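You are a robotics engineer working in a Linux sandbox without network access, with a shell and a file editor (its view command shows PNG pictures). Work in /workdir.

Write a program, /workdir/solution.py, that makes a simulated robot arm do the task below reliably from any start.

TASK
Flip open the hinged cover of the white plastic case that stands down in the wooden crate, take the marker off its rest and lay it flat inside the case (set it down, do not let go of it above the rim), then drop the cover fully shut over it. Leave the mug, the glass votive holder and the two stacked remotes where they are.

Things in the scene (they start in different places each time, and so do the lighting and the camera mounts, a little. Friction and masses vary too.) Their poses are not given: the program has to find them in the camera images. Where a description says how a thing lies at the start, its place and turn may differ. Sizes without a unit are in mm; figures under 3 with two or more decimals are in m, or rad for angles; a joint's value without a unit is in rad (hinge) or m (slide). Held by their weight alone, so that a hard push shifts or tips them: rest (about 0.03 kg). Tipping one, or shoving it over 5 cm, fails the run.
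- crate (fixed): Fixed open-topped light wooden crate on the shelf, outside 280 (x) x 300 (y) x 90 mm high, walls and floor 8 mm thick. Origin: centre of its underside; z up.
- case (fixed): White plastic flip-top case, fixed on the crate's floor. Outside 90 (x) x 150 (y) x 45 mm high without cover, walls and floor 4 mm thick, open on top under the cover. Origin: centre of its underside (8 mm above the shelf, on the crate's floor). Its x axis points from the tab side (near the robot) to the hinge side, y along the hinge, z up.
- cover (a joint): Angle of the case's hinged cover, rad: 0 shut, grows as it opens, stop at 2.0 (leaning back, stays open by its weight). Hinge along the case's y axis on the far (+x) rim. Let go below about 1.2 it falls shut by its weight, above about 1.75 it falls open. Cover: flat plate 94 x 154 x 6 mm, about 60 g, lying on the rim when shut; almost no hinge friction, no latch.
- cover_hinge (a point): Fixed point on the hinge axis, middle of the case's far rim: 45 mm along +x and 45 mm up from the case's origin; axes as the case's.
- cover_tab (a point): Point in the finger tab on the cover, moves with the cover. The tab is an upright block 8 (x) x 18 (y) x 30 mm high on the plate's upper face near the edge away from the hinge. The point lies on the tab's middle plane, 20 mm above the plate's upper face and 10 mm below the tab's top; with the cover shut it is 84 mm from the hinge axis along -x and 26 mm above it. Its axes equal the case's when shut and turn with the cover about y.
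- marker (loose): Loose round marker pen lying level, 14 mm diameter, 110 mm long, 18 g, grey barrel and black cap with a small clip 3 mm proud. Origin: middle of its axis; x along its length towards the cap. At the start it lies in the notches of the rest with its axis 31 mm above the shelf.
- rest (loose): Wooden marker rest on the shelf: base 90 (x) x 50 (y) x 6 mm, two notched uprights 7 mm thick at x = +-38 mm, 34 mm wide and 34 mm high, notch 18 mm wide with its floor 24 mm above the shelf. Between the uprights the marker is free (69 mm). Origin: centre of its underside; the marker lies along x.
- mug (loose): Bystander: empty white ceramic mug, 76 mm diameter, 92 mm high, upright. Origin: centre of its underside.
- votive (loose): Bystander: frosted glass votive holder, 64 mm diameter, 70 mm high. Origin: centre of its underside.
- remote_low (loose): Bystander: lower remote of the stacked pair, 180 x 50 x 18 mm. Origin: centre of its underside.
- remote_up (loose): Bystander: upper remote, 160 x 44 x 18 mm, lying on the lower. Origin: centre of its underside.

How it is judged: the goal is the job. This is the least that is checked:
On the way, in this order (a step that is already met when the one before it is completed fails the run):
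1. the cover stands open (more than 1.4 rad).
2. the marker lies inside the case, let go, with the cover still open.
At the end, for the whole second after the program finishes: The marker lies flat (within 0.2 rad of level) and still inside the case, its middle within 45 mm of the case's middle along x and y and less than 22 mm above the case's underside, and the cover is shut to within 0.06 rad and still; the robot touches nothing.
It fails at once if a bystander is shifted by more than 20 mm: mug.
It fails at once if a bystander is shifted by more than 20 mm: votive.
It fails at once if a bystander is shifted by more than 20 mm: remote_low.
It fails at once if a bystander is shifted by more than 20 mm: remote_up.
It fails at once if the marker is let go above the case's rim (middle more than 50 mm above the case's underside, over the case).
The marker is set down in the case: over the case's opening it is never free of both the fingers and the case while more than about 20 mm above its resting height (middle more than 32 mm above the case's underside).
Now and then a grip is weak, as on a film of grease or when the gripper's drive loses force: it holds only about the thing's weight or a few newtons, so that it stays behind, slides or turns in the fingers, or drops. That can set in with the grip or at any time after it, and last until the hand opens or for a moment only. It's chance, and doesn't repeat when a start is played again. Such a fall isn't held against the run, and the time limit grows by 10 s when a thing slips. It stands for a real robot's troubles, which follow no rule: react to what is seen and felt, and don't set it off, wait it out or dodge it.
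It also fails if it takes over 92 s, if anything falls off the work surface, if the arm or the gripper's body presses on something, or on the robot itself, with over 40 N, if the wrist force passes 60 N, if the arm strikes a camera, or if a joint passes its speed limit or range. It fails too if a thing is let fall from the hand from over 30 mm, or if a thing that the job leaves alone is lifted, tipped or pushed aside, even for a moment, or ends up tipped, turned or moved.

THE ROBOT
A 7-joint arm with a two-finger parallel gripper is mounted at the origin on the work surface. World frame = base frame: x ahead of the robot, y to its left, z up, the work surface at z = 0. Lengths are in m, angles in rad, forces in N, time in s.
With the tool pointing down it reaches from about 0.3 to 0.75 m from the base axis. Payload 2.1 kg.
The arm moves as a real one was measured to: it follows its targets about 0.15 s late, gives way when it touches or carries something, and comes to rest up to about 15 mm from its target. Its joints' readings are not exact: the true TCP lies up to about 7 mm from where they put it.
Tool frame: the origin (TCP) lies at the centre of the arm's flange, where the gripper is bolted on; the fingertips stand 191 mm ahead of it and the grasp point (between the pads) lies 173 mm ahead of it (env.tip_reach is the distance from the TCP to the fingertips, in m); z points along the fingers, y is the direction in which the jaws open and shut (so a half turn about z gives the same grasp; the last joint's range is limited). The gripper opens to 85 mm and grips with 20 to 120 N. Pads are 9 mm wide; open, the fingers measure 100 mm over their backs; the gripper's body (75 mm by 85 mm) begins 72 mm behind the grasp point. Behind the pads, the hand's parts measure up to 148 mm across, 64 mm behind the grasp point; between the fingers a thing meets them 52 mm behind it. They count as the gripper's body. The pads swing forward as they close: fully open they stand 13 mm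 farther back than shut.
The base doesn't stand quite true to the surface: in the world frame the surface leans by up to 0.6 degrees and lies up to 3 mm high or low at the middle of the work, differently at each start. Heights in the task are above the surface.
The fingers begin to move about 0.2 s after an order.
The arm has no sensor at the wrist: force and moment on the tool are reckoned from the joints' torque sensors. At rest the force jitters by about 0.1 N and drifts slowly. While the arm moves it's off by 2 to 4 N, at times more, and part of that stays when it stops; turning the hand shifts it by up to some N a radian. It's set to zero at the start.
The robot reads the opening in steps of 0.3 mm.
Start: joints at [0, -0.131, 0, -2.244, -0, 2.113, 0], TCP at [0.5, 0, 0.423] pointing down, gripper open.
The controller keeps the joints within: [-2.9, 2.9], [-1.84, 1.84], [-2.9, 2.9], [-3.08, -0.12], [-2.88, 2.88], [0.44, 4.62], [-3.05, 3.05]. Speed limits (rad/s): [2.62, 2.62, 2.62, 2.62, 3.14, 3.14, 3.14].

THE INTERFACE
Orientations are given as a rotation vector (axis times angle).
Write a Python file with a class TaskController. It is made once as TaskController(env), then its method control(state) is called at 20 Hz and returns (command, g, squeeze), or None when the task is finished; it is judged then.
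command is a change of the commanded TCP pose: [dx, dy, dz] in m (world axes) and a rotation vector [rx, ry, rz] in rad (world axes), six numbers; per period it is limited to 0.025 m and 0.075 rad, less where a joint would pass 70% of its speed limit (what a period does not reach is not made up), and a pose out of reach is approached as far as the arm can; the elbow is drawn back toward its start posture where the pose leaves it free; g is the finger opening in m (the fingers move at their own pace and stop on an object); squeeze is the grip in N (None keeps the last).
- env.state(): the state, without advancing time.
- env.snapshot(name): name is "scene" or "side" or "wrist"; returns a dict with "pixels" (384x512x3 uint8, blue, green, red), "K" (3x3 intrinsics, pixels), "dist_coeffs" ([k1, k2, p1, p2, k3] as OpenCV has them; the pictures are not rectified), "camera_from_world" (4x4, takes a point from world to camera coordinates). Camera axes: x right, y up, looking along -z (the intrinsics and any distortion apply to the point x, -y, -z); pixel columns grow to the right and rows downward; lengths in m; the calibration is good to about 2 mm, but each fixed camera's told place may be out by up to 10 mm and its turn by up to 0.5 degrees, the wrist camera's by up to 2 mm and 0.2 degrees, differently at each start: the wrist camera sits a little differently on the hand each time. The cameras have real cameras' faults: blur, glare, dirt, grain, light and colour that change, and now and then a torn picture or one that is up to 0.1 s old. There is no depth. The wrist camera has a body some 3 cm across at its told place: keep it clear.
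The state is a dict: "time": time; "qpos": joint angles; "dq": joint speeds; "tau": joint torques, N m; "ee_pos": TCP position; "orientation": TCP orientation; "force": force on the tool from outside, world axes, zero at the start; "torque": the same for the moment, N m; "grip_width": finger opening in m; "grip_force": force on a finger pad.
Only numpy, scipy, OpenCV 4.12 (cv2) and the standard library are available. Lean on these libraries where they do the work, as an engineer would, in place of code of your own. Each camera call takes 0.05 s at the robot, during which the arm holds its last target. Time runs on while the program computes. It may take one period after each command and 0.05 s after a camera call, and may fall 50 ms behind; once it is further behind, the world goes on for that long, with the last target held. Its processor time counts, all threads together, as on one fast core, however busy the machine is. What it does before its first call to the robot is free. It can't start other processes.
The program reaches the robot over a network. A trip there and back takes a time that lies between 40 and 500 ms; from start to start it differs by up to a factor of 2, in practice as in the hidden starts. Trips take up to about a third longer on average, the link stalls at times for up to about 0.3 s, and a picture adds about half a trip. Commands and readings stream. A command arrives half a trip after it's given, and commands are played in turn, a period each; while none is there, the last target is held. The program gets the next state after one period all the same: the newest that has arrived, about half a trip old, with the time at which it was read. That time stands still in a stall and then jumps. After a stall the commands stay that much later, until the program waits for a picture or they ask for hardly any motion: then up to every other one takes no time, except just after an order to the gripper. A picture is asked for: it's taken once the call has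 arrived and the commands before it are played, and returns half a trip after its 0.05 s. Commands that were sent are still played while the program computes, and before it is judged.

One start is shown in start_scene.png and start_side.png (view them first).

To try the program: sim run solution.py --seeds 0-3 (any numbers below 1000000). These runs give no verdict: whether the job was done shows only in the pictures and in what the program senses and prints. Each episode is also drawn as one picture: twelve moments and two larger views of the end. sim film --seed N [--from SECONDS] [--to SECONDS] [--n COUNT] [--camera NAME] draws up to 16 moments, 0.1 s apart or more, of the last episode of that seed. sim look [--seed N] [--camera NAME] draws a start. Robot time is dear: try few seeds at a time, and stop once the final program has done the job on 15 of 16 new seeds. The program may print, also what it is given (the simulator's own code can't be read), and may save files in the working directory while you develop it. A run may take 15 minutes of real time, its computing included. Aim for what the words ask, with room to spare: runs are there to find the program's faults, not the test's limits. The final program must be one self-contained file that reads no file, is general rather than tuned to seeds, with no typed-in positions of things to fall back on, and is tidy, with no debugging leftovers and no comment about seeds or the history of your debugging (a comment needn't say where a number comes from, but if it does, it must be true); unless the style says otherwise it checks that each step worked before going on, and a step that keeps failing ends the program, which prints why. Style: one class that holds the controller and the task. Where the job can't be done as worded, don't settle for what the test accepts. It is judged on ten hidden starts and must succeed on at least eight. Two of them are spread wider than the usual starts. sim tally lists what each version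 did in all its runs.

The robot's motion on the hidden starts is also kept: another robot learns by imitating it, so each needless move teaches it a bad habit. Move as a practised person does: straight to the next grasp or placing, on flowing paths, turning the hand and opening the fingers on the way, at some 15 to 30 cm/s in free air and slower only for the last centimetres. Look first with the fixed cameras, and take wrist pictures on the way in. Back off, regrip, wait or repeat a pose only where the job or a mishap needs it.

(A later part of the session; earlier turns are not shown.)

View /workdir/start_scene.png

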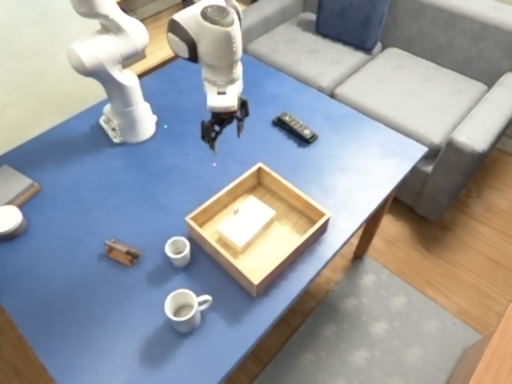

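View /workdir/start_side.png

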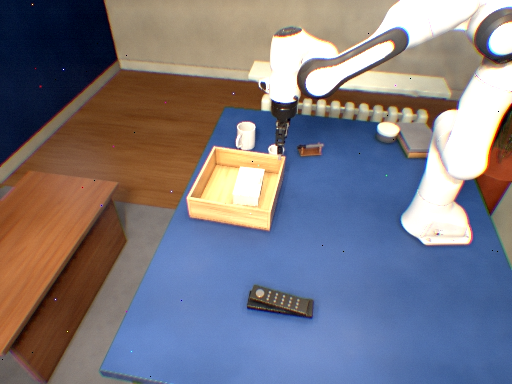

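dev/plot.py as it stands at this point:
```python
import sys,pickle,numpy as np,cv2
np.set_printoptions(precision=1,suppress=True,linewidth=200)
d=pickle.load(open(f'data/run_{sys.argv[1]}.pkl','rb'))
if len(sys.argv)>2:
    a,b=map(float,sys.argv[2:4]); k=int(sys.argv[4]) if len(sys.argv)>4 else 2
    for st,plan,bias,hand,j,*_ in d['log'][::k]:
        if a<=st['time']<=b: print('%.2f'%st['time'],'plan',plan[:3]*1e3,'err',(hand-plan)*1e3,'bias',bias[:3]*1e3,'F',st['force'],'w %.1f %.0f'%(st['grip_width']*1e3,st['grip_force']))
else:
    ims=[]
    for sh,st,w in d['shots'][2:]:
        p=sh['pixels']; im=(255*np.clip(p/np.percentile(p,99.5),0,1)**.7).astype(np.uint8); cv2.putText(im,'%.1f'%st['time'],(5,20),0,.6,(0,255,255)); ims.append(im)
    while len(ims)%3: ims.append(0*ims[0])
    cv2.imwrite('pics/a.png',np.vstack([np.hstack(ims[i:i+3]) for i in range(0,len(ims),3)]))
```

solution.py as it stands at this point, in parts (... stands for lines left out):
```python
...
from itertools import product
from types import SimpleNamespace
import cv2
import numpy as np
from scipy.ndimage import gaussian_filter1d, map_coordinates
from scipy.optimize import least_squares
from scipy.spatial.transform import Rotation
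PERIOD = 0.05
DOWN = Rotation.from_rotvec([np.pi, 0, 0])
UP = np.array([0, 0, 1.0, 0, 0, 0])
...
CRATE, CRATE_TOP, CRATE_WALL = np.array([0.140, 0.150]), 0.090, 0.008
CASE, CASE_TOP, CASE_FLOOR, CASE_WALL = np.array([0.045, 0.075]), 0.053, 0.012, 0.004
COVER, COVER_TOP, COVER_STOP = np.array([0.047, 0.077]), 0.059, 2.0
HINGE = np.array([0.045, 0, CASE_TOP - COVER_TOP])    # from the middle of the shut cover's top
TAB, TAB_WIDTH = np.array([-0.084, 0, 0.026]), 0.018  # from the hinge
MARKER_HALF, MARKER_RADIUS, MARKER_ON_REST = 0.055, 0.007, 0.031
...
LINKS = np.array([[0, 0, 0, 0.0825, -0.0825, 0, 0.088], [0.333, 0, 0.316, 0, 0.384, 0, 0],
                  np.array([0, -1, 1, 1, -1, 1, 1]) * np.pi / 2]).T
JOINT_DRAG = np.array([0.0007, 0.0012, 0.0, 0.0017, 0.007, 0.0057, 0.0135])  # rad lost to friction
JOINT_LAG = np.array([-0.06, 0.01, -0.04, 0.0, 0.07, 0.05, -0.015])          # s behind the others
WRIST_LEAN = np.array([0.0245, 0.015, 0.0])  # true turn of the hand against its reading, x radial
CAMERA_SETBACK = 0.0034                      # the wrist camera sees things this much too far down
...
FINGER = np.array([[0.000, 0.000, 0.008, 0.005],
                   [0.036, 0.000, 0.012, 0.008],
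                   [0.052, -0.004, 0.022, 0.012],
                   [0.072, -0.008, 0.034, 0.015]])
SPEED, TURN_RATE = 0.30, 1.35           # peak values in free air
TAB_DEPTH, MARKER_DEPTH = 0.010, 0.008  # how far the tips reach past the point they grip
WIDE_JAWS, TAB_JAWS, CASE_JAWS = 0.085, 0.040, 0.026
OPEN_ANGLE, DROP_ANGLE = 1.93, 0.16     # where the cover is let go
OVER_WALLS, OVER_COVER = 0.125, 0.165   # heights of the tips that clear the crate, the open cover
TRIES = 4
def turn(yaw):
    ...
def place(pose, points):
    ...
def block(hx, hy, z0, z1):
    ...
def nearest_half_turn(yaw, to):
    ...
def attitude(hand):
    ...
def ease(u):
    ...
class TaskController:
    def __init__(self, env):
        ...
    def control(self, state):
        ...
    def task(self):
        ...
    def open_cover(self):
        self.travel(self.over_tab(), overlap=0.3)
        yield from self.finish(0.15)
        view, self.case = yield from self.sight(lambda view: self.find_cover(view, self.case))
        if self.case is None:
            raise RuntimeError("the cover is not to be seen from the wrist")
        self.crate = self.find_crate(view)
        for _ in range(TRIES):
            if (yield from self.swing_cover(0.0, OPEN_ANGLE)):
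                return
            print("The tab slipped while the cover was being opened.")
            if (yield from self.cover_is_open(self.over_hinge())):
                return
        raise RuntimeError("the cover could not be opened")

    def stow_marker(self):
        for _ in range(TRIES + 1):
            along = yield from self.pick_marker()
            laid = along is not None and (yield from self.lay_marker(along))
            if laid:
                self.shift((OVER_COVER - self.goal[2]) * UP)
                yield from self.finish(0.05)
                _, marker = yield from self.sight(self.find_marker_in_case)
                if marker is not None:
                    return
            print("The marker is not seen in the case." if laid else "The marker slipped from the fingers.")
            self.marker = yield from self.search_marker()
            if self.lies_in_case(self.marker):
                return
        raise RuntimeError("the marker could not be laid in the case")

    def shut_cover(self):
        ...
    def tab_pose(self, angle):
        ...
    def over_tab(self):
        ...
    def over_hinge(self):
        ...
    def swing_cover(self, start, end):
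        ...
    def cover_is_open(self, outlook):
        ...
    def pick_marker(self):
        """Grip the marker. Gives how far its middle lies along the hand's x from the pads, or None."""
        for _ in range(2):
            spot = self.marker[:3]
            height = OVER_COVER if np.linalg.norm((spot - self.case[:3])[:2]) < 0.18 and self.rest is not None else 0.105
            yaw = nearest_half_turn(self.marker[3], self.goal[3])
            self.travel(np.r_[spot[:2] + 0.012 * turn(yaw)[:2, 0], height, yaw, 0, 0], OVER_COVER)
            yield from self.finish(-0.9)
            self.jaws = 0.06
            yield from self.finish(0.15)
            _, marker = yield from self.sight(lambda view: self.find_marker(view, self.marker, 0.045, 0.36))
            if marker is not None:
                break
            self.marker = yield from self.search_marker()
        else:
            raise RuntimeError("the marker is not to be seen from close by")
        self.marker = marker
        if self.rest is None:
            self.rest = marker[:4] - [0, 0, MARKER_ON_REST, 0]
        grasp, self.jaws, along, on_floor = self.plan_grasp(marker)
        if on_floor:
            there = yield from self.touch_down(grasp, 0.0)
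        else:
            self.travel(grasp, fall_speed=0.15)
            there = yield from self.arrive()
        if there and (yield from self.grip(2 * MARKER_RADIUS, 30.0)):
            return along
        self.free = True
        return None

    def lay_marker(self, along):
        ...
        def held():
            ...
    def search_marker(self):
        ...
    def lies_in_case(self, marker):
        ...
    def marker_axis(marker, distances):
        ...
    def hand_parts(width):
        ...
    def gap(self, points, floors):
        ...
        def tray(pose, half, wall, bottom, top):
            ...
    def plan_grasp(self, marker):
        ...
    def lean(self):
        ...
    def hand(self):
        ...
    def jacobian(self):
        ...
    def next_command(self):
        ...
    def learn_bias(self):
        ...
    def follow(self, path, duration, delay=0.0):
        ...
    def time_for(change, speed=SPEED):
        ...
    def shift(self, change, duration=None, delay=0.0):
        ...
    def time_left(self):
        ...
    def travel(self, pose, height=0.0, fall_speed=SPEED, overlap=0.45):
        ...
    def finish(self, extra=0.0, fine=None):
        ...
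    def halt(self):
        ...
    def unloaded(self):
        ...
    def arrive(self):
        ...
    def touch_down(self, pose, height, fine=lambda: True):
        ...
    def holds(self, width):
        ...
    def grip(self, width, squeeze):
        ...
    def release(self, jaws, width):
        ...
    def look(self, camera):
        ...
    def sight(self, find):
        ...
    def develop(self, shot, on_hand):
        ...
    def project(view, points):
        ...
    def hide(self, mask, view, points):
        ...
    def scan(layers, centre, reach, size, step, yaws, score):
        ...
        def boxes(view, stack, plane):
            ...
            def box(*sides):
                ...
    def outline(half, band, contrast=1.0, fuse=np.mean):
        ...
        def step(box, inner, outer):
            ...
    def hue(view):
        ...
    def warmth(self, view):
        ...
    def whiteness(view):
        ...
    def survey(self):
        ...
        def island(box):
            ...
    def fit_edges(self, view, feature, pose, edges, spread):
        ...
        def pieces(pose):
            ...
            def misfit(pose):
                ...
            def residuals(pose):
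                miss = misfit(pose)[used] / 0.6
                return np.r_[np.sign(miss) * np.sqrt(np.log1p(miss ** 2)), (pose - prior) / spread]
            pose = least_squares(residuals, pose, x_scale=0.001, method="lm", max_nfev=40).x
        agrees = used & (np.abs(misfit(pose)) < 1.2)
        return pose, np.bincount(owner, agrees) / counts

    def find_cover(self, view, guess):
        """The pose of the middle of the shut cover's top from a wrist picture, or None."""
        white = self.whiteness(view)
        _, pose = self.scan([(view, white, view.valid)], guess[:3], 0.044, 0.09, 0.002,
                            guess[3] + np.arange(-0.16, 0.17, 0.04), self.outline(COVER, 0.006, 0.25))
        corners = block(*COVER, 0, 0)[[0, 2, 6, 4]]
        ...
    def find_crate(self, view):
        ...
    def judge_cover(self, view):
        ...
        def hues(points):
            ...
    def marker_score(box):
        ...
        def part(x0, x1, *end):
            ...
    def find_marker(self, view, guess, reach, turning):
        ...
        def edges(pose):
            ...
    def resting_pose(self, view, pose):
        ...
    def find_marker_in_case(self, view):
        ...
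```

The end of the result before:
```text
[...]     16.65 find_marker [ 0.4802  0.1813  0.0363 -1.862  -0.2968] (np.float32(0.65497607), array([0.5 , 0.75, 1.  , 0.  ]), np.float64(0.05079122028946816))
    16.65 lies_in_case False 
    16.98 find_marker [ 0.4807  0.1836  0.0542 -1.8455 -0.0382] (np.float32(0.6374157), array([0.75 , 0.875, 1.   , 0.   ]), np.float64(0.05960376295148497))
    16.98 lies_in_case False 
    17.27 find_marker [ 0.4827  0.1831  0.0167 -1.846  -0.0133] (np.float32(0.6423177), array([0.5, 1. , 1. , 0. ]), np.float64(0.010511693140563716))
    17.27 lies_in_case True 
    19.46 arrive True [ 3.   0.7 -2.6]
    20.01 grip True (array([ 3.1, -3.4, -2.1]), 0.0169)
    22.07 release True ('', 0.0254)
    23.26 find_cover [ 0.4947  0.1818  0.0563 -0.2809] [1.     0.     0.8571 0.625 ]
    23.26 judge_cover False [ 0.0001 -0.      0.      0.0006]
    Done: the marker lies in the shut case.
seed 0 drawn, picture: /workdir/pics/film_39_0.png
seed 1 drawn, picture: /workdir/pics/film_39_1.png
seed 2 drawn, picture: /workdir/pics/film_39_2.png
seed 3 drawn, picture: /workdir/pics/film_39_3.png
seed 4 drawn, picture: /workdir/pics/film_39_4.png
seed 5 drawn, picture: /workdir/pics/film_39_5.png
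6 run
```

```bash
cd /workdir; cat > dev/ov.py <<'E'
import sys,pickle; sys.path.insert(0,'.')
from solution import *
class Env:
    tip_reach=.1914
    def state(s): return s.st
def each(seeds):
    for f in seeds:
        d=pickle.load(open(f'data/run_{f}.pkl','rb')); e=Env(); e.st=d['log'][0][0]; c=TaskController(e); c.crate,c.case,c.rest=d['crate'],d['case'],d['rest']
        yield f,d,c
def draw(c,v,r,name):
    im=(255*np.clip(v.image,0,1)**.7).astype(np.uint8)
    cv2.drawContours(im,cv2.findContours(v.valid,cv2.RETR_LIST,cv2.CHAIN_APPROX_NONE)[0],-1,(0,0,255))
    P=lambda p:np.round(c.project(v,p)).astype(np.int32)
    cv2.polylines(im,[P(place(c.crate,block(*CRATE,0,0)[[0,2,6,4]]))],True,(255,255,0),1)
    if r is not None:
        if name=='find_cover': cv2.polylines(im,[P(place(r,block(*COVER,0,0)[[0,2,6,4]]))],True,(0,255,0),1)
        else: cv2.polylines(im,[P(c.marker_axis(r,[-.055,.055]))],False,(0,255,0),1)
    return im
def sheet(ims,n=4):
    while len(ims)%n: ims.append(0*ims[0])
    cv2.imwrite('pics/a.png',np.vstack([np.hstack(ims[i:i+n]) for i in range(0,len(ims),n)]))
if __name__=='__main__':
    ims=[]
    for f,d,c in each(sys.argv[1:]):
        for name,t,i,a,r in d['ev']:
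            if name in('find_cover','find_marker'):
                sh,c.state,w=d['shots'][i]; im=draw(c,c.develop(sh,True),r,name)
                if len(sys.argv)>3: im=im[40:,60:460].copy()
                cv2.putText(im,'%s %.1f'%(f,t),(5,20),0,.6,(0,255,255)); ims.append(im)
    sheet(ims)
E
python3 dev/ov.py 0 1 2 4 5; python3 dev/plot.py 5 13.6 15.8 1;  python3 dev/plot.py 4 12 14 1; python3 dev/plot.py 3 9.5 11 1
```

View /workdir/pics/a.png

```text
13.61 plan [487.1 165.8 124.1] err [ -41.1 -100.6    7.   327.1    8.6   -3.2] bias [-3.2 -1.4  0.2] F [ 1.9 -3.8  1.2] w 11.3 30
13.66 plan [488.7 171.4 120.9] err [-39.  -90.9  10.1 299.4  14.2  -5.6] bias [-3.2 -1.4 -0.3] F [ 2.7 -3.2 -0.7] w 11.3 30
13.70 plan [489.8 175.7 114.8] err [-37.3 -82.5  16.  276.5  18.7  -8.5] bias [-3.2 -1.4 -0.6] F [ 3.  -0.9 -1.1] w 11.3 30
13.74 plan [490.7 178.7 106.2] err [-35.3 -73.6  24.4 251.6  21.6 -11.7] bias [-3.2 -1.4 -0.8] F [ 3.4 -4.1 -0.2] w 11.3 30
13.79 plan [491.2 180.8  96.4] err [-32.7 -62.1  33.8 219.5  23.  -16. ] bias [-3.2 -1.4 -0.9] F [ 3.  -1.3 -0.4] w 11.3 30
13.86 plan [491.6 182.   86.4] err [-29.  -47.2  42.9 177.2  22.  -22. ] bias [-3.2 -1.4 -0.9] F [ 3.6 -3.3  0.8] w 11.3 30
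13.90 plan [491.7 182.5  76.4] err [-26.8 -38.9  52.1 153.4  20.2 -25.5] bias [-3.2 -1.4 -0.9] F [ 3.2 -2.7  0.8] w 11.3 30
13.95 plan [491.8 182.6  66.4] err [-23.9 -29.8  61.  127.   17.2 -28.2] bias [-3.1 -1.4 -0.9] F [ 1.7 -2.2  1.2] w 11.3 30
14.02 plan [491.8 182.6  56.4] err [-19.7 -19.4  68.9  97.6  12.5 -27.7] bias [-3.  -1.4 -0.9] F [ 4.2 -2.2  0.5] w 11.3 30
14.06 plan [491.8 182.6  46.4] err [-17.7 -14.3  76.7  82.8   7.7 -27.8] bias [-2.8 -1.4 -0.9] F [ 3.3 -3.8  1. ] w 11.3 30
14.11 plan [491.8 182.6  36.7] err [-16.5  -9.9  82.1  68.4  -0.4 -29.8] bias [-2.  -1.4 -0.9] F [ 2.5 -1.4  2.1] w 11.3 30
14.16 plan [491.8 182.6  28.5] err [-15.9  -6.9  83.7  56.8  -7.9 -32. ] bias [-0.6 -1.4 -0.9] F [ 3.4 -1.5  0.2] w 11.3 30
14.20 plan [491.8 182.6  22.9] err [-15.6  -5.1  82.1  48.9 -11.4 -33.5] bias [ 1.1 -1.3 -0.9] F [ 4.2 -2.1  2.5] w 11.3 30
14.26 plan [491.8 182.6  20. ] err [-15.7  -3.6  73.   40.5 -13.8 -36.9] bias [ 2.6 -1.1 -0.9] F [ 4.  -1.4 -0.1] w 11.3 30
14.31 plan [491.8 182.6  18.8] err [-15.5  -3.   63.   35.5 -14.1 -40.6] bias [ 3.7 -0.7 -0.9] F [ 3.8 -1.1 -0.2] w 11.3 30
14.36 plan [491.8 182.6  17.8] err [-15.2  -2.8  52.3  32.1 -13.2 -44. ] bias [ 4.2 -0.4 -0.9] F [ 2.7 -2.   0. ] w 11.3 30
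14.40 plan [491.8 182.6  16.7] err [-14.8  -2.9  43.8  30.2 -12.1 -46.3] bias [ 4.4 -0.1 -0.9] F [ 3.2 -3.   1.3] w 11.3 30
14.46 plan [491.8 182.6  15.4] err [-14.5  -3.2  31.9  28.3 -10.5 -48.9] bias [ 4.5  0.2 -0.9] F [ 3.1 -3.   1.1] w 11.3 30
14.51 plan [491.8 182.6  14.1] err [-14.7  -3.4  22.7  26.3  -9.  -51.4] bias [ 4.7  0.4 -0.9] F [ 3.8 -2.1  0.3] w 11.3 30
14.56 plan [491.8 182.6  12.8] err [-15.2  -3.3  14.6  23.2  -7.8 -55.3] bias [ 4.8  0.7 -0.9] F [ 2.4 -1.9 -0.6] w 11.3 30
14.61 plan [491.8 182.6  11.5] err [-15.7  -2.9   8.6  19.3  -6.9 -60.3] bias [ 5.1  0.8 -0.9] F [ 4.6 -1.  -1.4] w 11.3 30
14.66 plan [491.8 182.6  10.1] err [-15.4  -2.2   5.   16.1  -6.5 -64.3] bias [ 5.1  0.8 -0.9] F [ 2.8 -2.2 -0.8] w 11.3 30
14.71 plan [491.8 182.6   8.8] err [-14.   -1.8   4.8  13.9  -7.1 -64.9] bias [ 5.1  0.8 -0.9] F [ 0.6 -5.3  1.7] w 11.3 32
14.76 plan [491.8 182.6   7.5] err [-11.7  -1.2   7.2  13.   -6.6 -60.7] bias [ 5.1  0.8 -0.9] F [ 2.7 -4.   2. ] w 11.3 30
14.81 plan [491.8 182.6   6.1] err [-10.4  -0.5   9.1  13.   -7.1 -57.8] bias [ 5.1  0.8 -0.9] F [ 1.9 -3.6  2. ] w 11.3 30
14.87 plan [491.8 182.6   8.5] err [-10.4   0.1   6.6  13.6  -8.9 -56.1] bias [ 5.1  0.8 -0.9] F [ 1.9 -2.6  2.8] w 11.3 30
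14.90 plan [491.8 182.6  13.2] err [-10.6   0.5   1.5  14.  -10.  -55.5] bias [ 5.1  0.8 -0.9] F [ 2.  -2.6  2.3] w 11.3 30
14.96 plan [491.8 182.6  15.6] err [-10.6   1.1  -2.   14.3 -11.1 -53.9] bias [ 5.1  0.8 -0.9] F [ 1.1 -2.7  3.5] w 11.3 30
15.01 plan [491.8 182.6  15.6] err [-10.3   1.2  -2.2  14.4 -12.2 -52.1] bias [ 5.1  0.8 -0.9] F [-0.4 -4.   9.2] w 11.3 31
15.06 plan [491.8 182.6  15.6] err [ -9.8   1.1  -2.3  14.7 -12.9 -50.2] bias [ 5.1  0.8 -0.9] F [-1.4 -3.4 12.7] w 11.3 31
15.11 plan [491.8 182.6  15.6] err [ -9.3   1.1  -2.3  15.1 -13.5 -48.4] bias [ 5.1  0.8 -0.9] F [-1.7 -3.2 12.7] w 11.3 31
15.14 plan [491.8 182.6  15.6] err [ -9.    1.1  -2.4  15.4 -13.9 -47.3] bias [ 5.1  0.8 -0.9] F [-1.9 -3.5 13.4] w 11.3 31
15.20 plan [491.8 182.6  15.6] err [ -8.7   1.   -2.3  16.  -14.9 -46. ] bias [ 5.1  0.8 -0.9] F [-1.8 -2.2 11.5] w 11.3 31
15.25 plan [491.8 182.6  15.6] err [ -8.6   1.   -2.2  15.8 -15.3 -45.5] bias [ 5.1  0.8 -0.9] F [-1.  -2.2  6.8] w 11.3 31
15.26 plan [491.8 182.6  15.6] err [ -8.6   1.   -2.2  15.6 -15.2 -45.5] bias [ 5.1  0.8 -0.9] F [-0.7 -1.9  6.1] w 11.3 31
15.26 plan [491.8 182.6  15.6] err [ -8.6   1.   -2.2  15.6 -15.2 -45.5] bias [ 5.1  0.8 -0.9] F [-0.7 -1.9  6.1] w 11.3 31
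15.40 plan [491.8 182.6  15.9] err [ -8.4  -0.2  -2.8  12.3 -16.8 -45.4] bias [ 6.3  0.9 -0.5] F [ 2.  -2.1 -0.5] w 25.9 0
15.47 plan [491.8 182.6  17.8] err [ -8.4  -0.5  -5.   10.5 -17.5 -45.6] bias [ 7.4  0.9 -0.2] F [ 2.  -0.8  1.5] w 25.9 1
15.51 plan [491.8 182.6  22.6] err [ -8.4  -0.5  -9.8   9.9 -17.8 -45.5] bias [8.3 1.  0.1] F [ 2.  -2.2  2.5] w 25.9 1
15.56 plan [491.8 182.6  30.7] err [ -8.3  -0.5 -17.9   8.8 -18.2 -45.3] bias [9.1 1.  0.4] F [ 1.5 -2.4  3.7] w 25.9 2
15.61 plan [491.8 182.6  41.5] err [ -8.3  -0.5 -28.7   7.6 -18.6 -45.2] bias [9.6 1.1 0.6] F [ 1.7 -2.   2.7] w 25.9 2
15.66 plan [491.8 182.6  53.9] err [ -8.4  -0.5 -41.1   6.4 -18.9 -45.1] bias [10.   1.1  0.6] F [ 2.2 -2.2  2.8] w 25.9 2
15.70 plan [491.8 182.6  66.5] err [ -8.4  -0.4 -53.7   5.4 -19.2 -45. ] bias [10.3  1.1  0.6] F [ 1.7 -2.7  2.6] w 25.9 2
15.76 plan [491.8 182.6  79.1] err [ -8.3  -0.4 -66.2   3.9 -19.5 -44.7] bias [10.6  1.2  0.6] F [ 1.2 -2.2  2.1] w 25.9 1
12.02 plan [592.4  12.7  36. ] err [-10.2  -0.1  69.5 -48.8 -38.9  -7.9] bias [-4.5 -0.5  1.5] F [5.6 0.4 2.1] w 11.8 26
12.07 plan [592.4  12.7  29.1] err [ -9.1   3.9  64.9 -30.9 -39.6  -6.7] bias [-4.4 -0.5  1.5] F [4.1 0.9 0.4] w 11.8 26
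12.11 plan [592.4  12.7  25. ] err [ -8.7   6.2  58.7 -21.9 -40.1  -4.7] bias [-3.9 -0.5  1.5] F [4.5 1.7 0.2] w 11.8 26
12.16 plan [592.4  12.7  23.2] err [ -8.4   7.7  48.  -15.2 -40.6  -2.3] bias [-3.  -0.6  1.5] F [4.  2.9 1.3] w 11.8 26
12.21 plan [592.4  12.7  22.4] err [ -8.3   8.1  36.8 -11.4 -40.9  -0.6] bias [-2.  -1.4  1.5] F [3.8 1.  0.8] w 11.8 26
12.26 plan [592.4  12.7  21.5] err [ -8.2   7.7  26.6  -9.3 -40.7   0.9] bias [-1.2 -2.4  1.5] F [4.6 0.4 0.2] w 11.8 26
12.29 plan [592.4  12.7  20.4] err [ -8.2   7.3  20.9  -8.3 -40.3   2.1] bias [-0.5 -3.2  1.5] F [ 5.6 -0.1 -0. ] w 11.8 26
12.30 plan [592.4  12.7  19.1] err [ -8.3   7.2  20.5  -8.1 -40.2   2.5] bias [ 0.2 -3.9  1.5] F [ 5.3 -0.6  0.4] w 11.8 26
12.42 plan [592.4  12.7  17.8] err [ -9.2   6.9   4.4  -7.2 -38.4  11. ] bias [ 0.6 -4.4  1.5] F [ 3.9  1.  -2.1] w 11.8 26
12.46 plan [592.4  12.7  16.4] err [ -9.    7.1   2.7  -7.  -37.5  13.7] bias [ 0.6 -4.4  1.5] F [ 4.6  0.1 -2.5] w 11.8 26
12.51 plan [592.4  12.7  15.1] err [ -7.8   7.3   2.6  -6.5 -36.7  13.9] bias [ 0.6 -4.4  1.5] F [ 5.2  0.7 -1.3] w 11.8 26
12.57 plan [592.4  12.7  13.8] err [ -5.7   7.3   4.5  -6.1 -36.6  11. ] bias [ 0.6 -4.4  1.5] F [ 2.5  0.7 -1.1] w 11.8 26
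12.61 plan [592.4  12.7  12.5] err [ -4.1   6.9   6.7  -6.2 -36.4   8.2] bias [ 0.6 -4.4  1.5] F [3.3 1.8 0.3] w 11.8 26
12.66 plan [592.4  12.7  11.1] err [ -2.6   6.2   9.   -6.7 -35.7   5.3] bias [ 0.6 -4.4  1.5] F [3.6 1.3 1. ] w 11.8 26
12.72 plan [592.4  12.7   9.8] err [ -1.8   5.   10.6  -7.7 -34.2   3.6] bias [ 0.6 -4.4  1.5] F [3.2 0.6 1. ] w 11.8 26
12.77 plan [592.4  12.7   8.5] err [ -1.9   3.9  11.6  -8.6 -32.5   3.6] bias [ 0.6 -4.4  1.5] F [4.5 0.2 1. ] w 11.8 26
12.80 plan [592.4  12.7   7.2] err [ -2.2   3.4  12.4  -9.  -31.3   4.2] bias [ 0.6 -4.4  1.5] F [ 3.4 -0.9  0.8] w 11.8 26
12.87 plan [592.4  12.7   5.8] err [ -3.1   2.8  12.   -9.2 -29.1   6.5] bias [ 0.6 -4.4  1.5] F [ 3.1  0.5 -0.5] w 11.8 26
12.92 plan [592.4  12.7   4.6] err [ -3.8   2.6  11.7  -8.9 -27.4   8.5] bias [ 0.6 -4.4  1.5] F [2.9 0.3 0.8] w 11.8 26
12.97 plan [592.4  12.7   3.4] err [ -3.4   2.7  12.   -8.4 -26.7   8.1] bias [ 0.6 -4.4  1.5] F [ 4.2 -0.3  2.3] w 12.4 20
13.02 plan [592.4  12.7   2.5] err [ -2.6   2.7  13.1  -7.8 -26.    6.8] bias [ 0.6 -4.4  1.5] F [3.9 0.6 1.4] w 12.4 20
13.06 plan [592.4  12.7   5.9] err [ -2.2   2.6   9.6  -7.4 -25.3   5.9] bias [ 0.6 -4.4  1.5] F [3.1 0.7 2.9] w 12.4 20
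13.12 plan [592.4  12.7  12.6] err [ -1.7   2.5   2.8  -6.9 -24.3   4.8] bias [ 0.6 -4.4  1.5] F [3.4 1.  4.8] w 12.4 22
13.17 plan [592.4  12.7  15.9] err [ -1.3   2.4  -0.6  -6.5 -23.4   3.8] bias [ 0.6 -4.4  1.5] F [2.9 1.4 7.6] w 12.4 23
13.21 plan [592.4  12.7  15.9] err [ -1.    2.3  -0.7  -6.3 -22.8   2.9] bias [ 0.6 -4.4  1.5] F [ 2.8  2.1 10.6] w 12.4 25
13.27 plan [592.4  12.7  15.9] err [ -0.6   2.1  -0.7  -5.9 -22.    1.4] bias [ 0.6 -4.4  1.5] F [ 3.5  1.6 11.2] w 12.4 25
13.32 plan [592.4  12.7  15.9] err [ -0.2   1.9  -0.7  -5.7 -21.3   0.2] bias [ 0.6 -4.4  1.5] F [ 3.7  2.1 12.2] w 12.4 25
13.37 plan [592.4  12.7  15.9] err [ -0.    1.8  -0.7  -5.4 -20.6  -0.4] bias [ 0.6 -4.4  1.5] F [ 3.6  2.2 10. ] w 12.4 24
13.41 plan [592.4  12.7  15.9] err [  0.2   1.7  -0.6  -5.3 -20.4  -0.8] bias [ 0.6 -4.4  1.5] F [3.5 2.  7.4] w 12.4 23
13.45 plan [592.4  12.7  15.9] err [  0.3   1.7  -0.5  -5.7 -20.6  -0.9] bias [ 0.6 -4.4  1.5] F [3.8 2.1 3.3] w 13.0 12
13.49 plan [592.4  12.7  16.2] err [  0.3   1.6  -0.8  -5.9 -20.7  -0.8] bias [ 0.6 -4.6  1.5] F [3.9 1.9 1.8] w 18.3 0
13.56 plan [592.4  12.7  18.1] err [  0.3   1.3  -2.7  -5.3 -21.1  -0.7] bias [ 0.5 -4.8  1.5] F [3.7 1.6 1.1] w 25.7 0
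13.60 plan [592.4  12.7  22.9] err [  0.3   1.1  -7.5  -5.1 -21.3  -0.5] bias [ 0.5 -4.9  1.5] F [3.8 1.9 1.4] w 25.9 0
13.67 plan [592.4  12.7  31. ] err [  0.2   1.  -15.7  -4.8 -21.5  -0.3] bias [ 0.5 -5.   1.6] F [4.  2.5 1.7] w 25.9 0
13.72 plan [592.4  12.7  41.8] err [  0.2   1.  -26.5  -4.6 -21.5  -0.1] bias [ 0.5 -5.   1.7] F [3.9 2.5 1.2] w 25.9 0
13.77 plan [592.4  12.7  54.2] err [  0.1   1.1 -39.   -4.5 -21.6   0.1] bias [ 0.5 -5.1  1.7] F [3.7 2.3 0.7] w 25.9 0
13.81 plan [592.4  12.7  66.8] err [  0.1   1.2 -51.6  -4.4 -21.7   0.3] bias [ 0.5 -5.2  1.7] F [4.4 2.  0.9] w 25.9 0
13.87 plan [592.4  12.7  79.4] err [  0.1   1.3 -64.3  -4.2 -22.5   0.7] bias [ 0.5 -5.3  1.7] F [4.4 1.9 1. ] w 25.9 0
13.92 plan [592.4  12.7  92. ] err [  0.2   1.3 -76.6  -4.  -24.2   0.9] bias [ 0.5 -5.4  1.7] F [4.8 2.2 0.6] w 25.9 0
13.97 plan [592.4  12.7 104.5] err [  1.    1.2 -88.   -4.3 -26.5  -0.3] bias [ 0.3 -5.5  1.7] F [ 4.2  1.7 -1.9] w 25.9 0
9.52 plan [ 527.5 -349.6   21.6] err [-2.1  2.3 -1.5 25.  -7.8  8.5] bias [-0.8 -1.   2.9] F [ 0.3 -1.  -1.2] w 31.9 0
9.56 plan [ 527.5 -349.6   21.6] err [-2.5  2.3 -2.5 24.4 -7.6  9.6] bias [-0.8 -1.   2.9] F [ 0.6 -1.3 -0.9] w 31.9 0
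9.62 plan [ 527.5 -349.6   21.6] err [-2.4  2.  -2.3 23.6 -8.6  9.9] bias [-0.8 -1.   2.9] F [ 0.3 -1.  -0.3] w 31.9 0
9.67 plan [ 527.5 -349.6   21.6] err [ -1.8   1.5  -1.8  23.1 -10.2   9.3] bias [-0.8 -1.   2.9] F [ 0.3 -0.6 -1.1] w 31.9 0
9.73 plan [ 527.5 -349.6   21.6] err [ -1.    1.1  -1.2  22.6 -12.1   8.8] bias [-0.8 -1.   2.9] F [-0.  -1.  -0.8] w 31.9 0
9.78 plan [ 527.5 -349.6   21.6] err [ -0.6   1.   -1.   22.4 -13.    8.9] bias [-0.8 -1.   2.9] F [-0.3 -0.8 -1. ] w 31.6 0
9.82 plan [ 527.5 -349.6   21.6] err [ -0.4   1.1  -0.9  22.3 -13.7   9.3] bias [-0.8 -1.   2.9] F [-0.2 -0.8 -1.4] w 24.8 0
9.87 plan [ 527.5 -349.6   21.6] err [ -0.3   1.3  -1.   22.3 -14.2   9.8] bias [-0.8 -1.   2.9] F [-0.7 -0.6 -1.8] w 18.6 0
9.93 plan [ 527.5 -349.6   21.6] err [ -0.2   1.5  -0.9  22.2 -14.9  10.4] bias [-0.8 -1.   2.9] F [-0.9 -0.8  0.5] w 11.6 31
9.97 plan [ 527.5 -349.6   21.9] err [  0.    1.4  -1.1  22.  -15.6  10.5] bias [-0.8 -1.3  3. ] F [-0.5 -1.1 -0.7] w 11.6 30
10.02 plan [ 527.5 -349.6   23.9] err [  0.1   1.5  -3.1  21.8 -16.1  11. ] bias [-0.8 -1.5  3.2] F [-0.5 -0.2  0.1] w 11.6 30
10.08 plan [ 527.5 -349.6   28.7] err [  0.1   1.6  -8.   21.5 -16.8  11.7] bias [-0.8 -1.6  3.2] F [-0.8 -0.2 -0.5] w 11.6 30
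10.11 plan [ 527.5 -349.6   36.8] err [  0.2   1.6 -16.1  21.3 -17.1  11.9] bias [-0.8 -1.8  3.3] F [-0.6 -0.2 -0.4] w 11.6 30
10.17 plan [ 527.5 -349.6   47.7] err [  0.2   1.7 -26.9  21.  -17.7  12.5] bias [-0.9 -1.9  3.4] F [-0.2 -0.5 -0.7] w 13.0 9
10.22 plan [ 527.5 -349.6   59.9] err [  0.3   1.8 -39.2  20.8 -18.3  13.1] bias [-0.9 -2.1  3.4] F [-0.5 -0.7 -0.9] w 13.8 1
10.28 plan [ 527.5 -349.6   72.2] err [  0.6   1.7 -51.2  20.7 -19.1  12.9] bias [-1.  -2.2  3.4] F [-0.6 -1.1 -2.1] w 13.8 1
10.32 plan [ 527.5 -349.6   84.5] err [  1.4   1.2 -62.3  20.5 -20.9  11.3] bias [-1.1 -2.2  3.4] F [-1.8 -0.2 -3.7] w 13.8 1
10.38 plan [ 527.5 -349.6   96.9] err [  2.9   0.4 -71.3  20.4 -24.2   8.1] bias [-1.5 -2.2  3.4] F [-1.6 -0.5 -6.3] w 13.8 2
10.43 plan [ 527.5 -349.6  109.2] err [  4.3  -0.2 -77.4  19.5 -26.3   6.7] bias [-2.  -2.1  3.4] F [-2.9 -0.  -4.7] w 11.8 1
10.47 plan [ 527.5 -349.6  109.7] err [  5.6  -0.6 -68.2  17.7 -27.3   6.4] bias [-2.7 -1.9  3.4] F [-0.6 -2.6 -5.1] w 1.1 0
10.52 plan [ 527.5 -349.6  112.3] err [  6.7  -1.  -60.5  16.6 -28.1   6.2] bias [-3.4 -1.8  3.4] F [-0.1  0.1 -4.4] w 0.0 0
10.57 plan [ 527.5 -349.6  118.1] err [  7.9  -1.2 -49.3  15.5 -29.5   6.2] bias [-4.2 -1.7  3.4] F [-1.5 -0.2 -3.3] w 0.0 0
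10.62 plan [ 527.5 -349.6  126.2] err [  8.1  -1.1 -42.   14.9 -30.6   6.5] bias [-4.9 -1.6  3.4] F [ 0.6 -3.  -3.4] w 0.0 0
10.68 plan [ 527.5 -349.6  134.9] err [  7.6  -0.8 -35.6  14.2 -32.    6.5] bias [-5.4 -1.5  3.4] F [-1.3 -1.8 -2.8] w 0.0 0
10.73 plan [ 527.5 -349.6  143.6] err [  7.4  -1.2 -30.1  12.5 -36.6   2.8] bias [-5.8 -1.5  3.4] F [ 0.6 -1.3 -0.6] w 0.0 0
10.78 plan [ 527.5 -349.6  152.3] err [  6.6  -1.2 -32.2  11.7 -37.8   1.9] bias [-6.  -1.4  3.4] F [-0.5 -0.9 -0.1] w 0.0 0
10.82 plan [ 527.5 -349.6  160.9] err [  5.   -0.9 -36.3  11.4 -36.2   3.5] bias [-6.1 -1.3  3.4] F [-1.9  0.2 -0.9] w 0.0 0
10.87 plan [ 527.5 -349.6  169.4] err [  3.4  -0.6 -42.3  11.4 -33.6   5.7] bias [-6.2 -1.3  3.4] F [ 0.6 -1.5 -1.3] w 0.0 0
10.93 plan [ 527.5 -349.6  175.9] err [  1.5  -0.2 -44.8  11.7 -30.3   7.9] bias [-6.1 -1.3  3.4] F [-0.5 -0.4 -2.6] w 0.0 0
10.97 plan [ 527.5 -349.6  179.2] err [  0.8   0.  -44.3  11.9 -29.1   8.2] bias [-6.1 -1.4  3.4] F [-0.2  0.  -5.6] w 0.6 0
```

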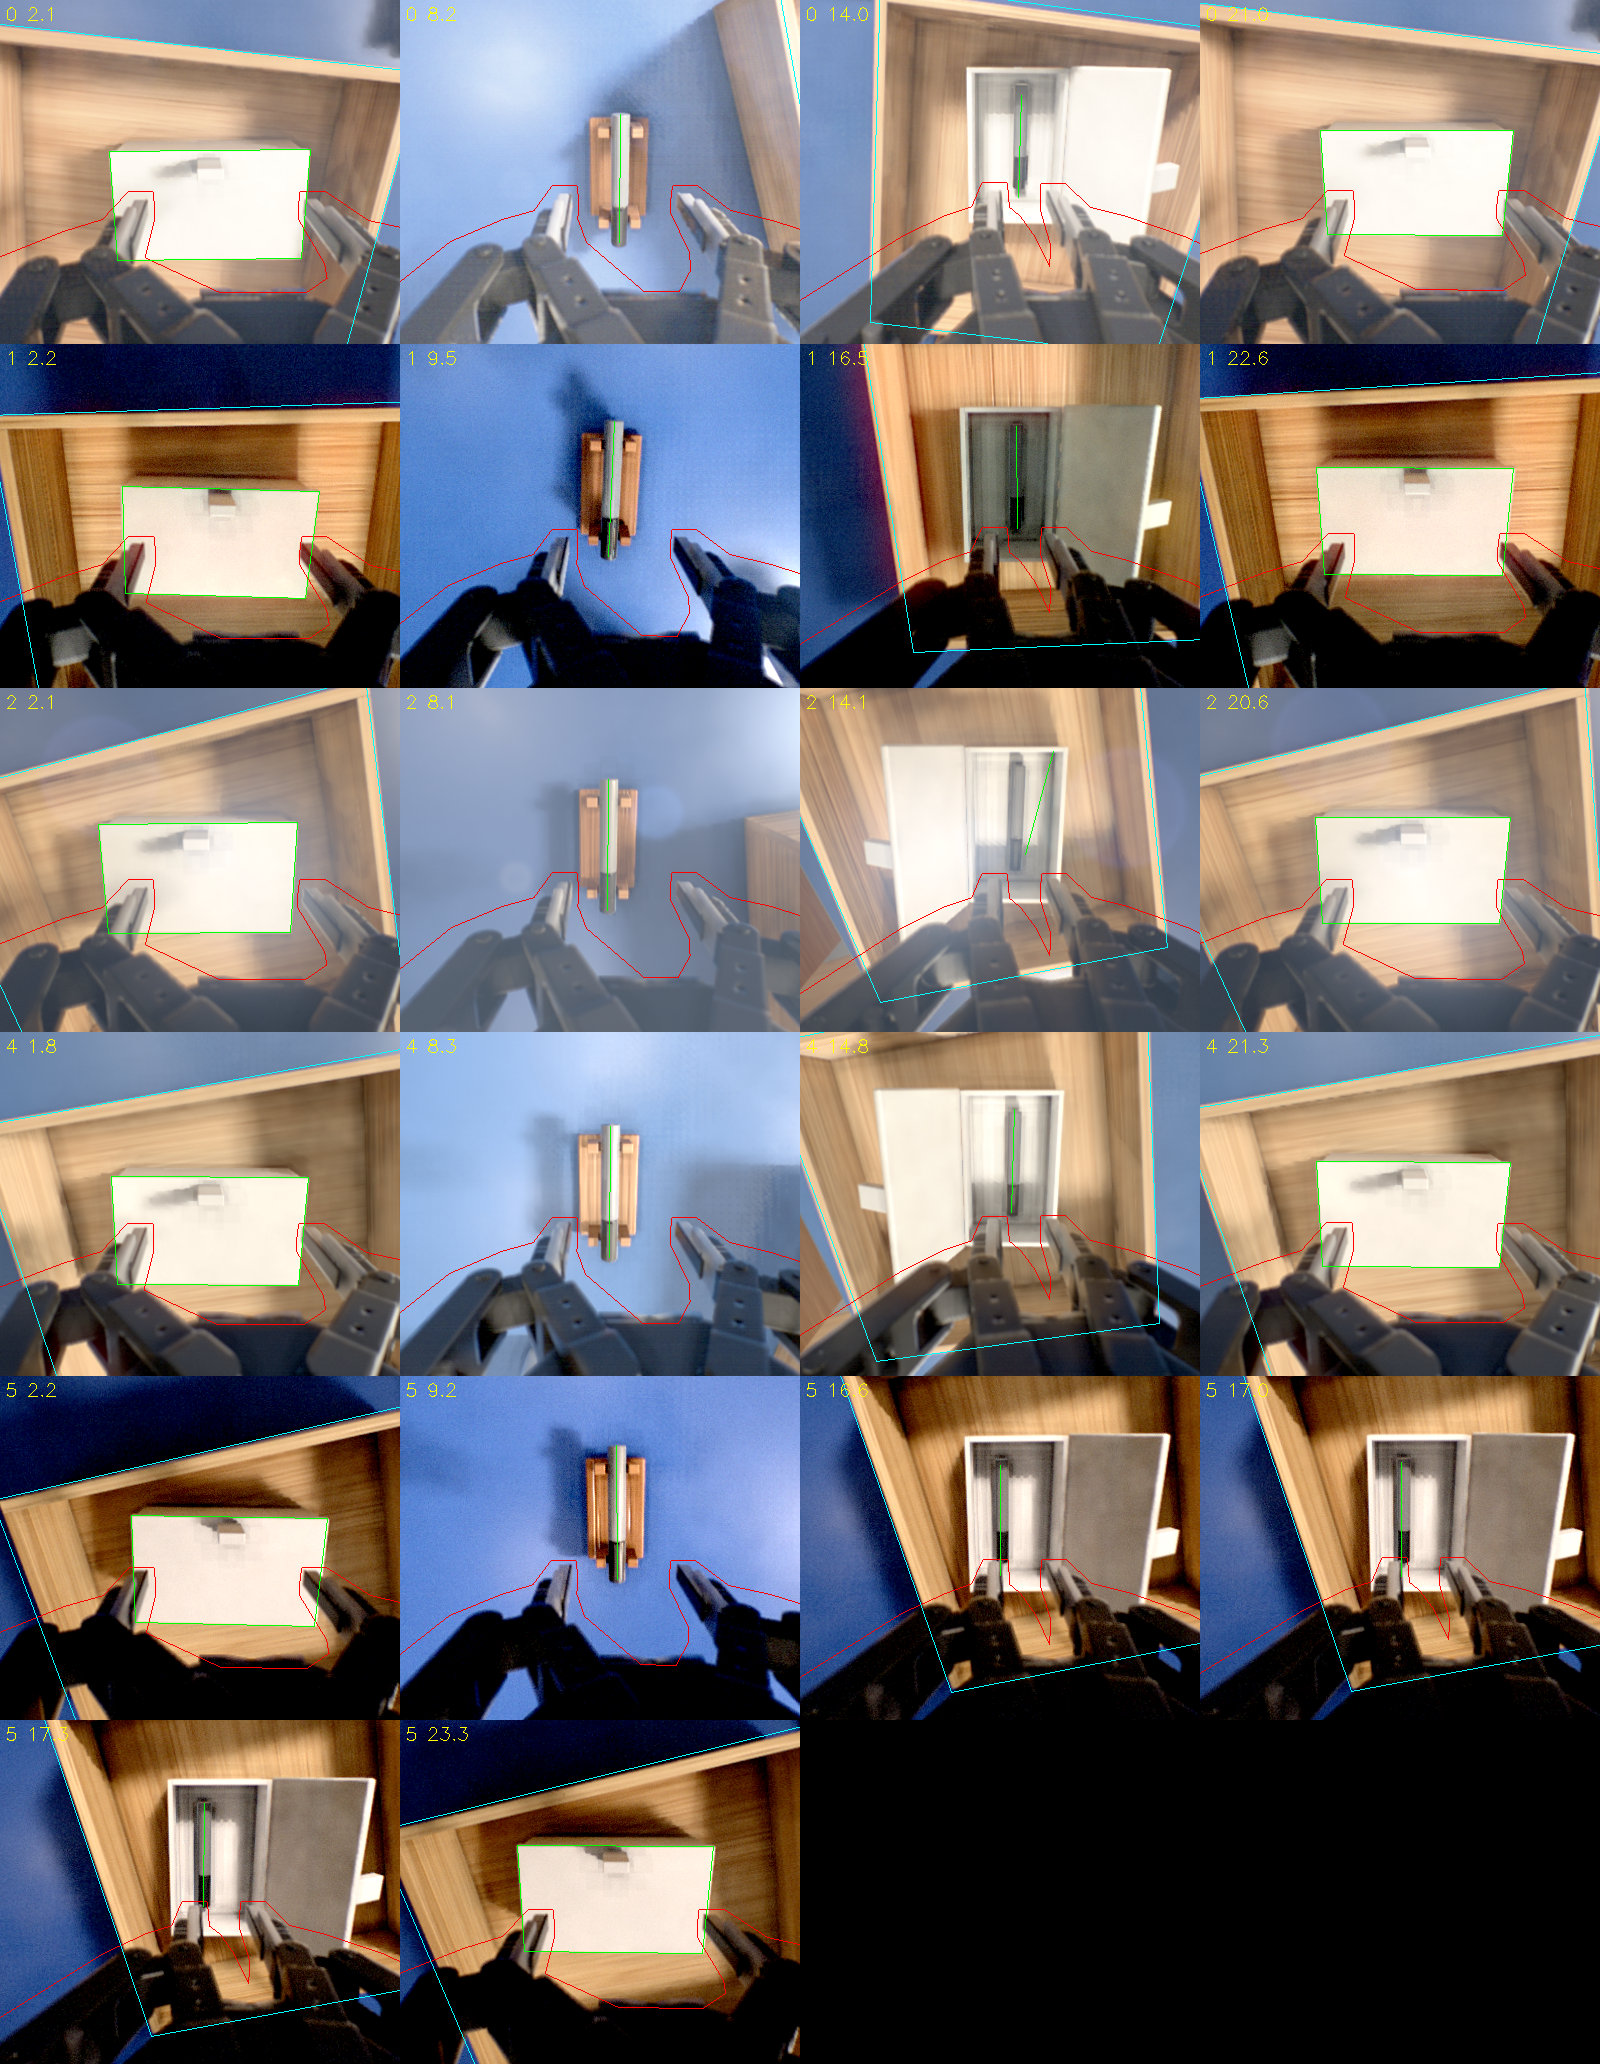

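```bash
cd /workdir; cat > dev/t4.py <<'E'
import sys; sys.path.insert(0,'dev')
from ov import *
import solution
np.set_printoptions(precision=4,suppress=True,linewidth=190)
for psi in (0,-0.02):
  solution.WRIST_LEAN[2]=psi
  for f,d,c in each(range(6)):
    ev=[e for e in d['ev'] if e[0]=='find_cover'][0]
    sh,c.state,w=d['shots'][ev[2]]; a=c.find_cover(c.develop(sh,True),ev[4])
    c.state=d['log'][0][0]; b=c.find_cover(c.develop(pickle.load(open(f'data/start_{f}.pkl','rb'))['wrist'],True),a)
    print(psi,f,a,None if b is None else b-a,c.info.round(1))
for f,d,c in each(range(6)):
    c0=d['case']; out=[]
    for l in d['log']:
        if .015<l[0]['grip_width']<.0185 and l[0]['grip_force']>10: out.append(np.r_[(l[3][:3]-c0[:3])@turn(c0[3]),l[0]['force']@turn(c0[3])])
    out=np.array(out); print(f,'y at ends',out[[2,40,-40,-2],1]*1e3,'x',out[[2,40,-40,-2],0],'Fmax',np.abs(out[:,3:]).max(0))
E
python3 dev/t4.py
```

```text
0 0 [ 0.6093  0.1775  0.0636 -0.0188] [-0.0034  0.0002  0.0022  0.0008] [1.  0.5 0.2 1. ]
0 1 [0.5409 0.2016 0.056  0.1034] [-0.0032 -0.0012  0.0038  0.0013] [1.  0.8 0.6 0.7]
0 2 [ 0.5987  0.1234  0.0587 -0.3317] [-0.0012  0.0025 -0.0001 -0.0051] [1.  0.2 0.8 1. ]
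0 3 [ 0.514   0.1086  0.0573 -0.1337] [-0.0007 -0.0006  0.      0.0013] [1.  1.  0.9 1. ]
0 4 [ 0.5953  0.0118  0.06   -0.2715] [-0.0001  0.001  -0.0002 -0.0015] [1.  1.  0.9 0.3]
0 5 [ 0.4947  0.1818  0.0562 -0.2814] [-0.0025 -0.0003  0.0044 -0.0004] [1. 1. 1. 1.]
-0.02 0 [ 0.6091  0.1769  0.0635 -0.0388] [ 0.0002 -0.0014  0.0022  0.0012] [1.  0.5 0.2 1. ]
-0.02 1 [0.5409 0.2009 0.0562 0.0842] [ 0.0008 -0.0014  0.0035  0.0006] [1.  0.8 0.6 0.7]
-0.02 2 [ 0.5982  0.1232  0.0587 -0.3513] [ 0.0017  0.0008 -0.0001 -0.0048] [1.  0.2 0.8 1. ]
-0.02 3 [ 0.5139  0.108   0.0574 -0.1531] [ 0.0015 -0.0003 -0.0001  0.0011] [1.  1.  0.9 1. ]
-0.02 4 [ 0.5949  0.0113  0.06   -0.2919] [ 0.0005 -0.0003 -0.0005 -0.002 ] [1.  1.  0.9 0.3]
-0.02 5 [ 0.4946  0.1812  0.0562 -0.3015] [ 0.0011  0.0004  0.0043 -0.001 ] [1. 1. 1. 1.]
0 y at ends [-0.8636 -3.6076 -3.468  -1.3245] x [-0.0392  0.0965  0.1049 -0.0326] Fmax [5.4906 4.742  9.1355]
1 y at ends [ 0.4606 -3.4666 -3.2031 -0.1473] x [-0.0389  0.0977  0.1081 -0.0332] Fmax [ 6.3175  8.2567 13.3579]
2 y at ends [-0.7545 -4.001  -4.2019 -1.4422] x [-0.04    0.0996  0.1007 -0.0318] Fmax [4.2722 5.7315 7.7115]
3 y at ends [-0.1798 -3.4909 -3.6345 -0.8407] x [-0.0389  0.1028  0.1025 -0.0292] Fmax [ 4.9791  5.0844 10.2388]
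4 y at ends [ 0.1067 -3.4381 -3.7026 -0.3721] x [-0.0394  0.1019  0.1014 -0.0296] Fmax [5.4028 3.2755 6.9253]
5 y at ends [-0.5382 -3.139  -3.3663 -1.3248] x [-0.0397  0.1029  0.1066 -0.0275] Fmax [ 6.1573  7.9586 10.1462]
```

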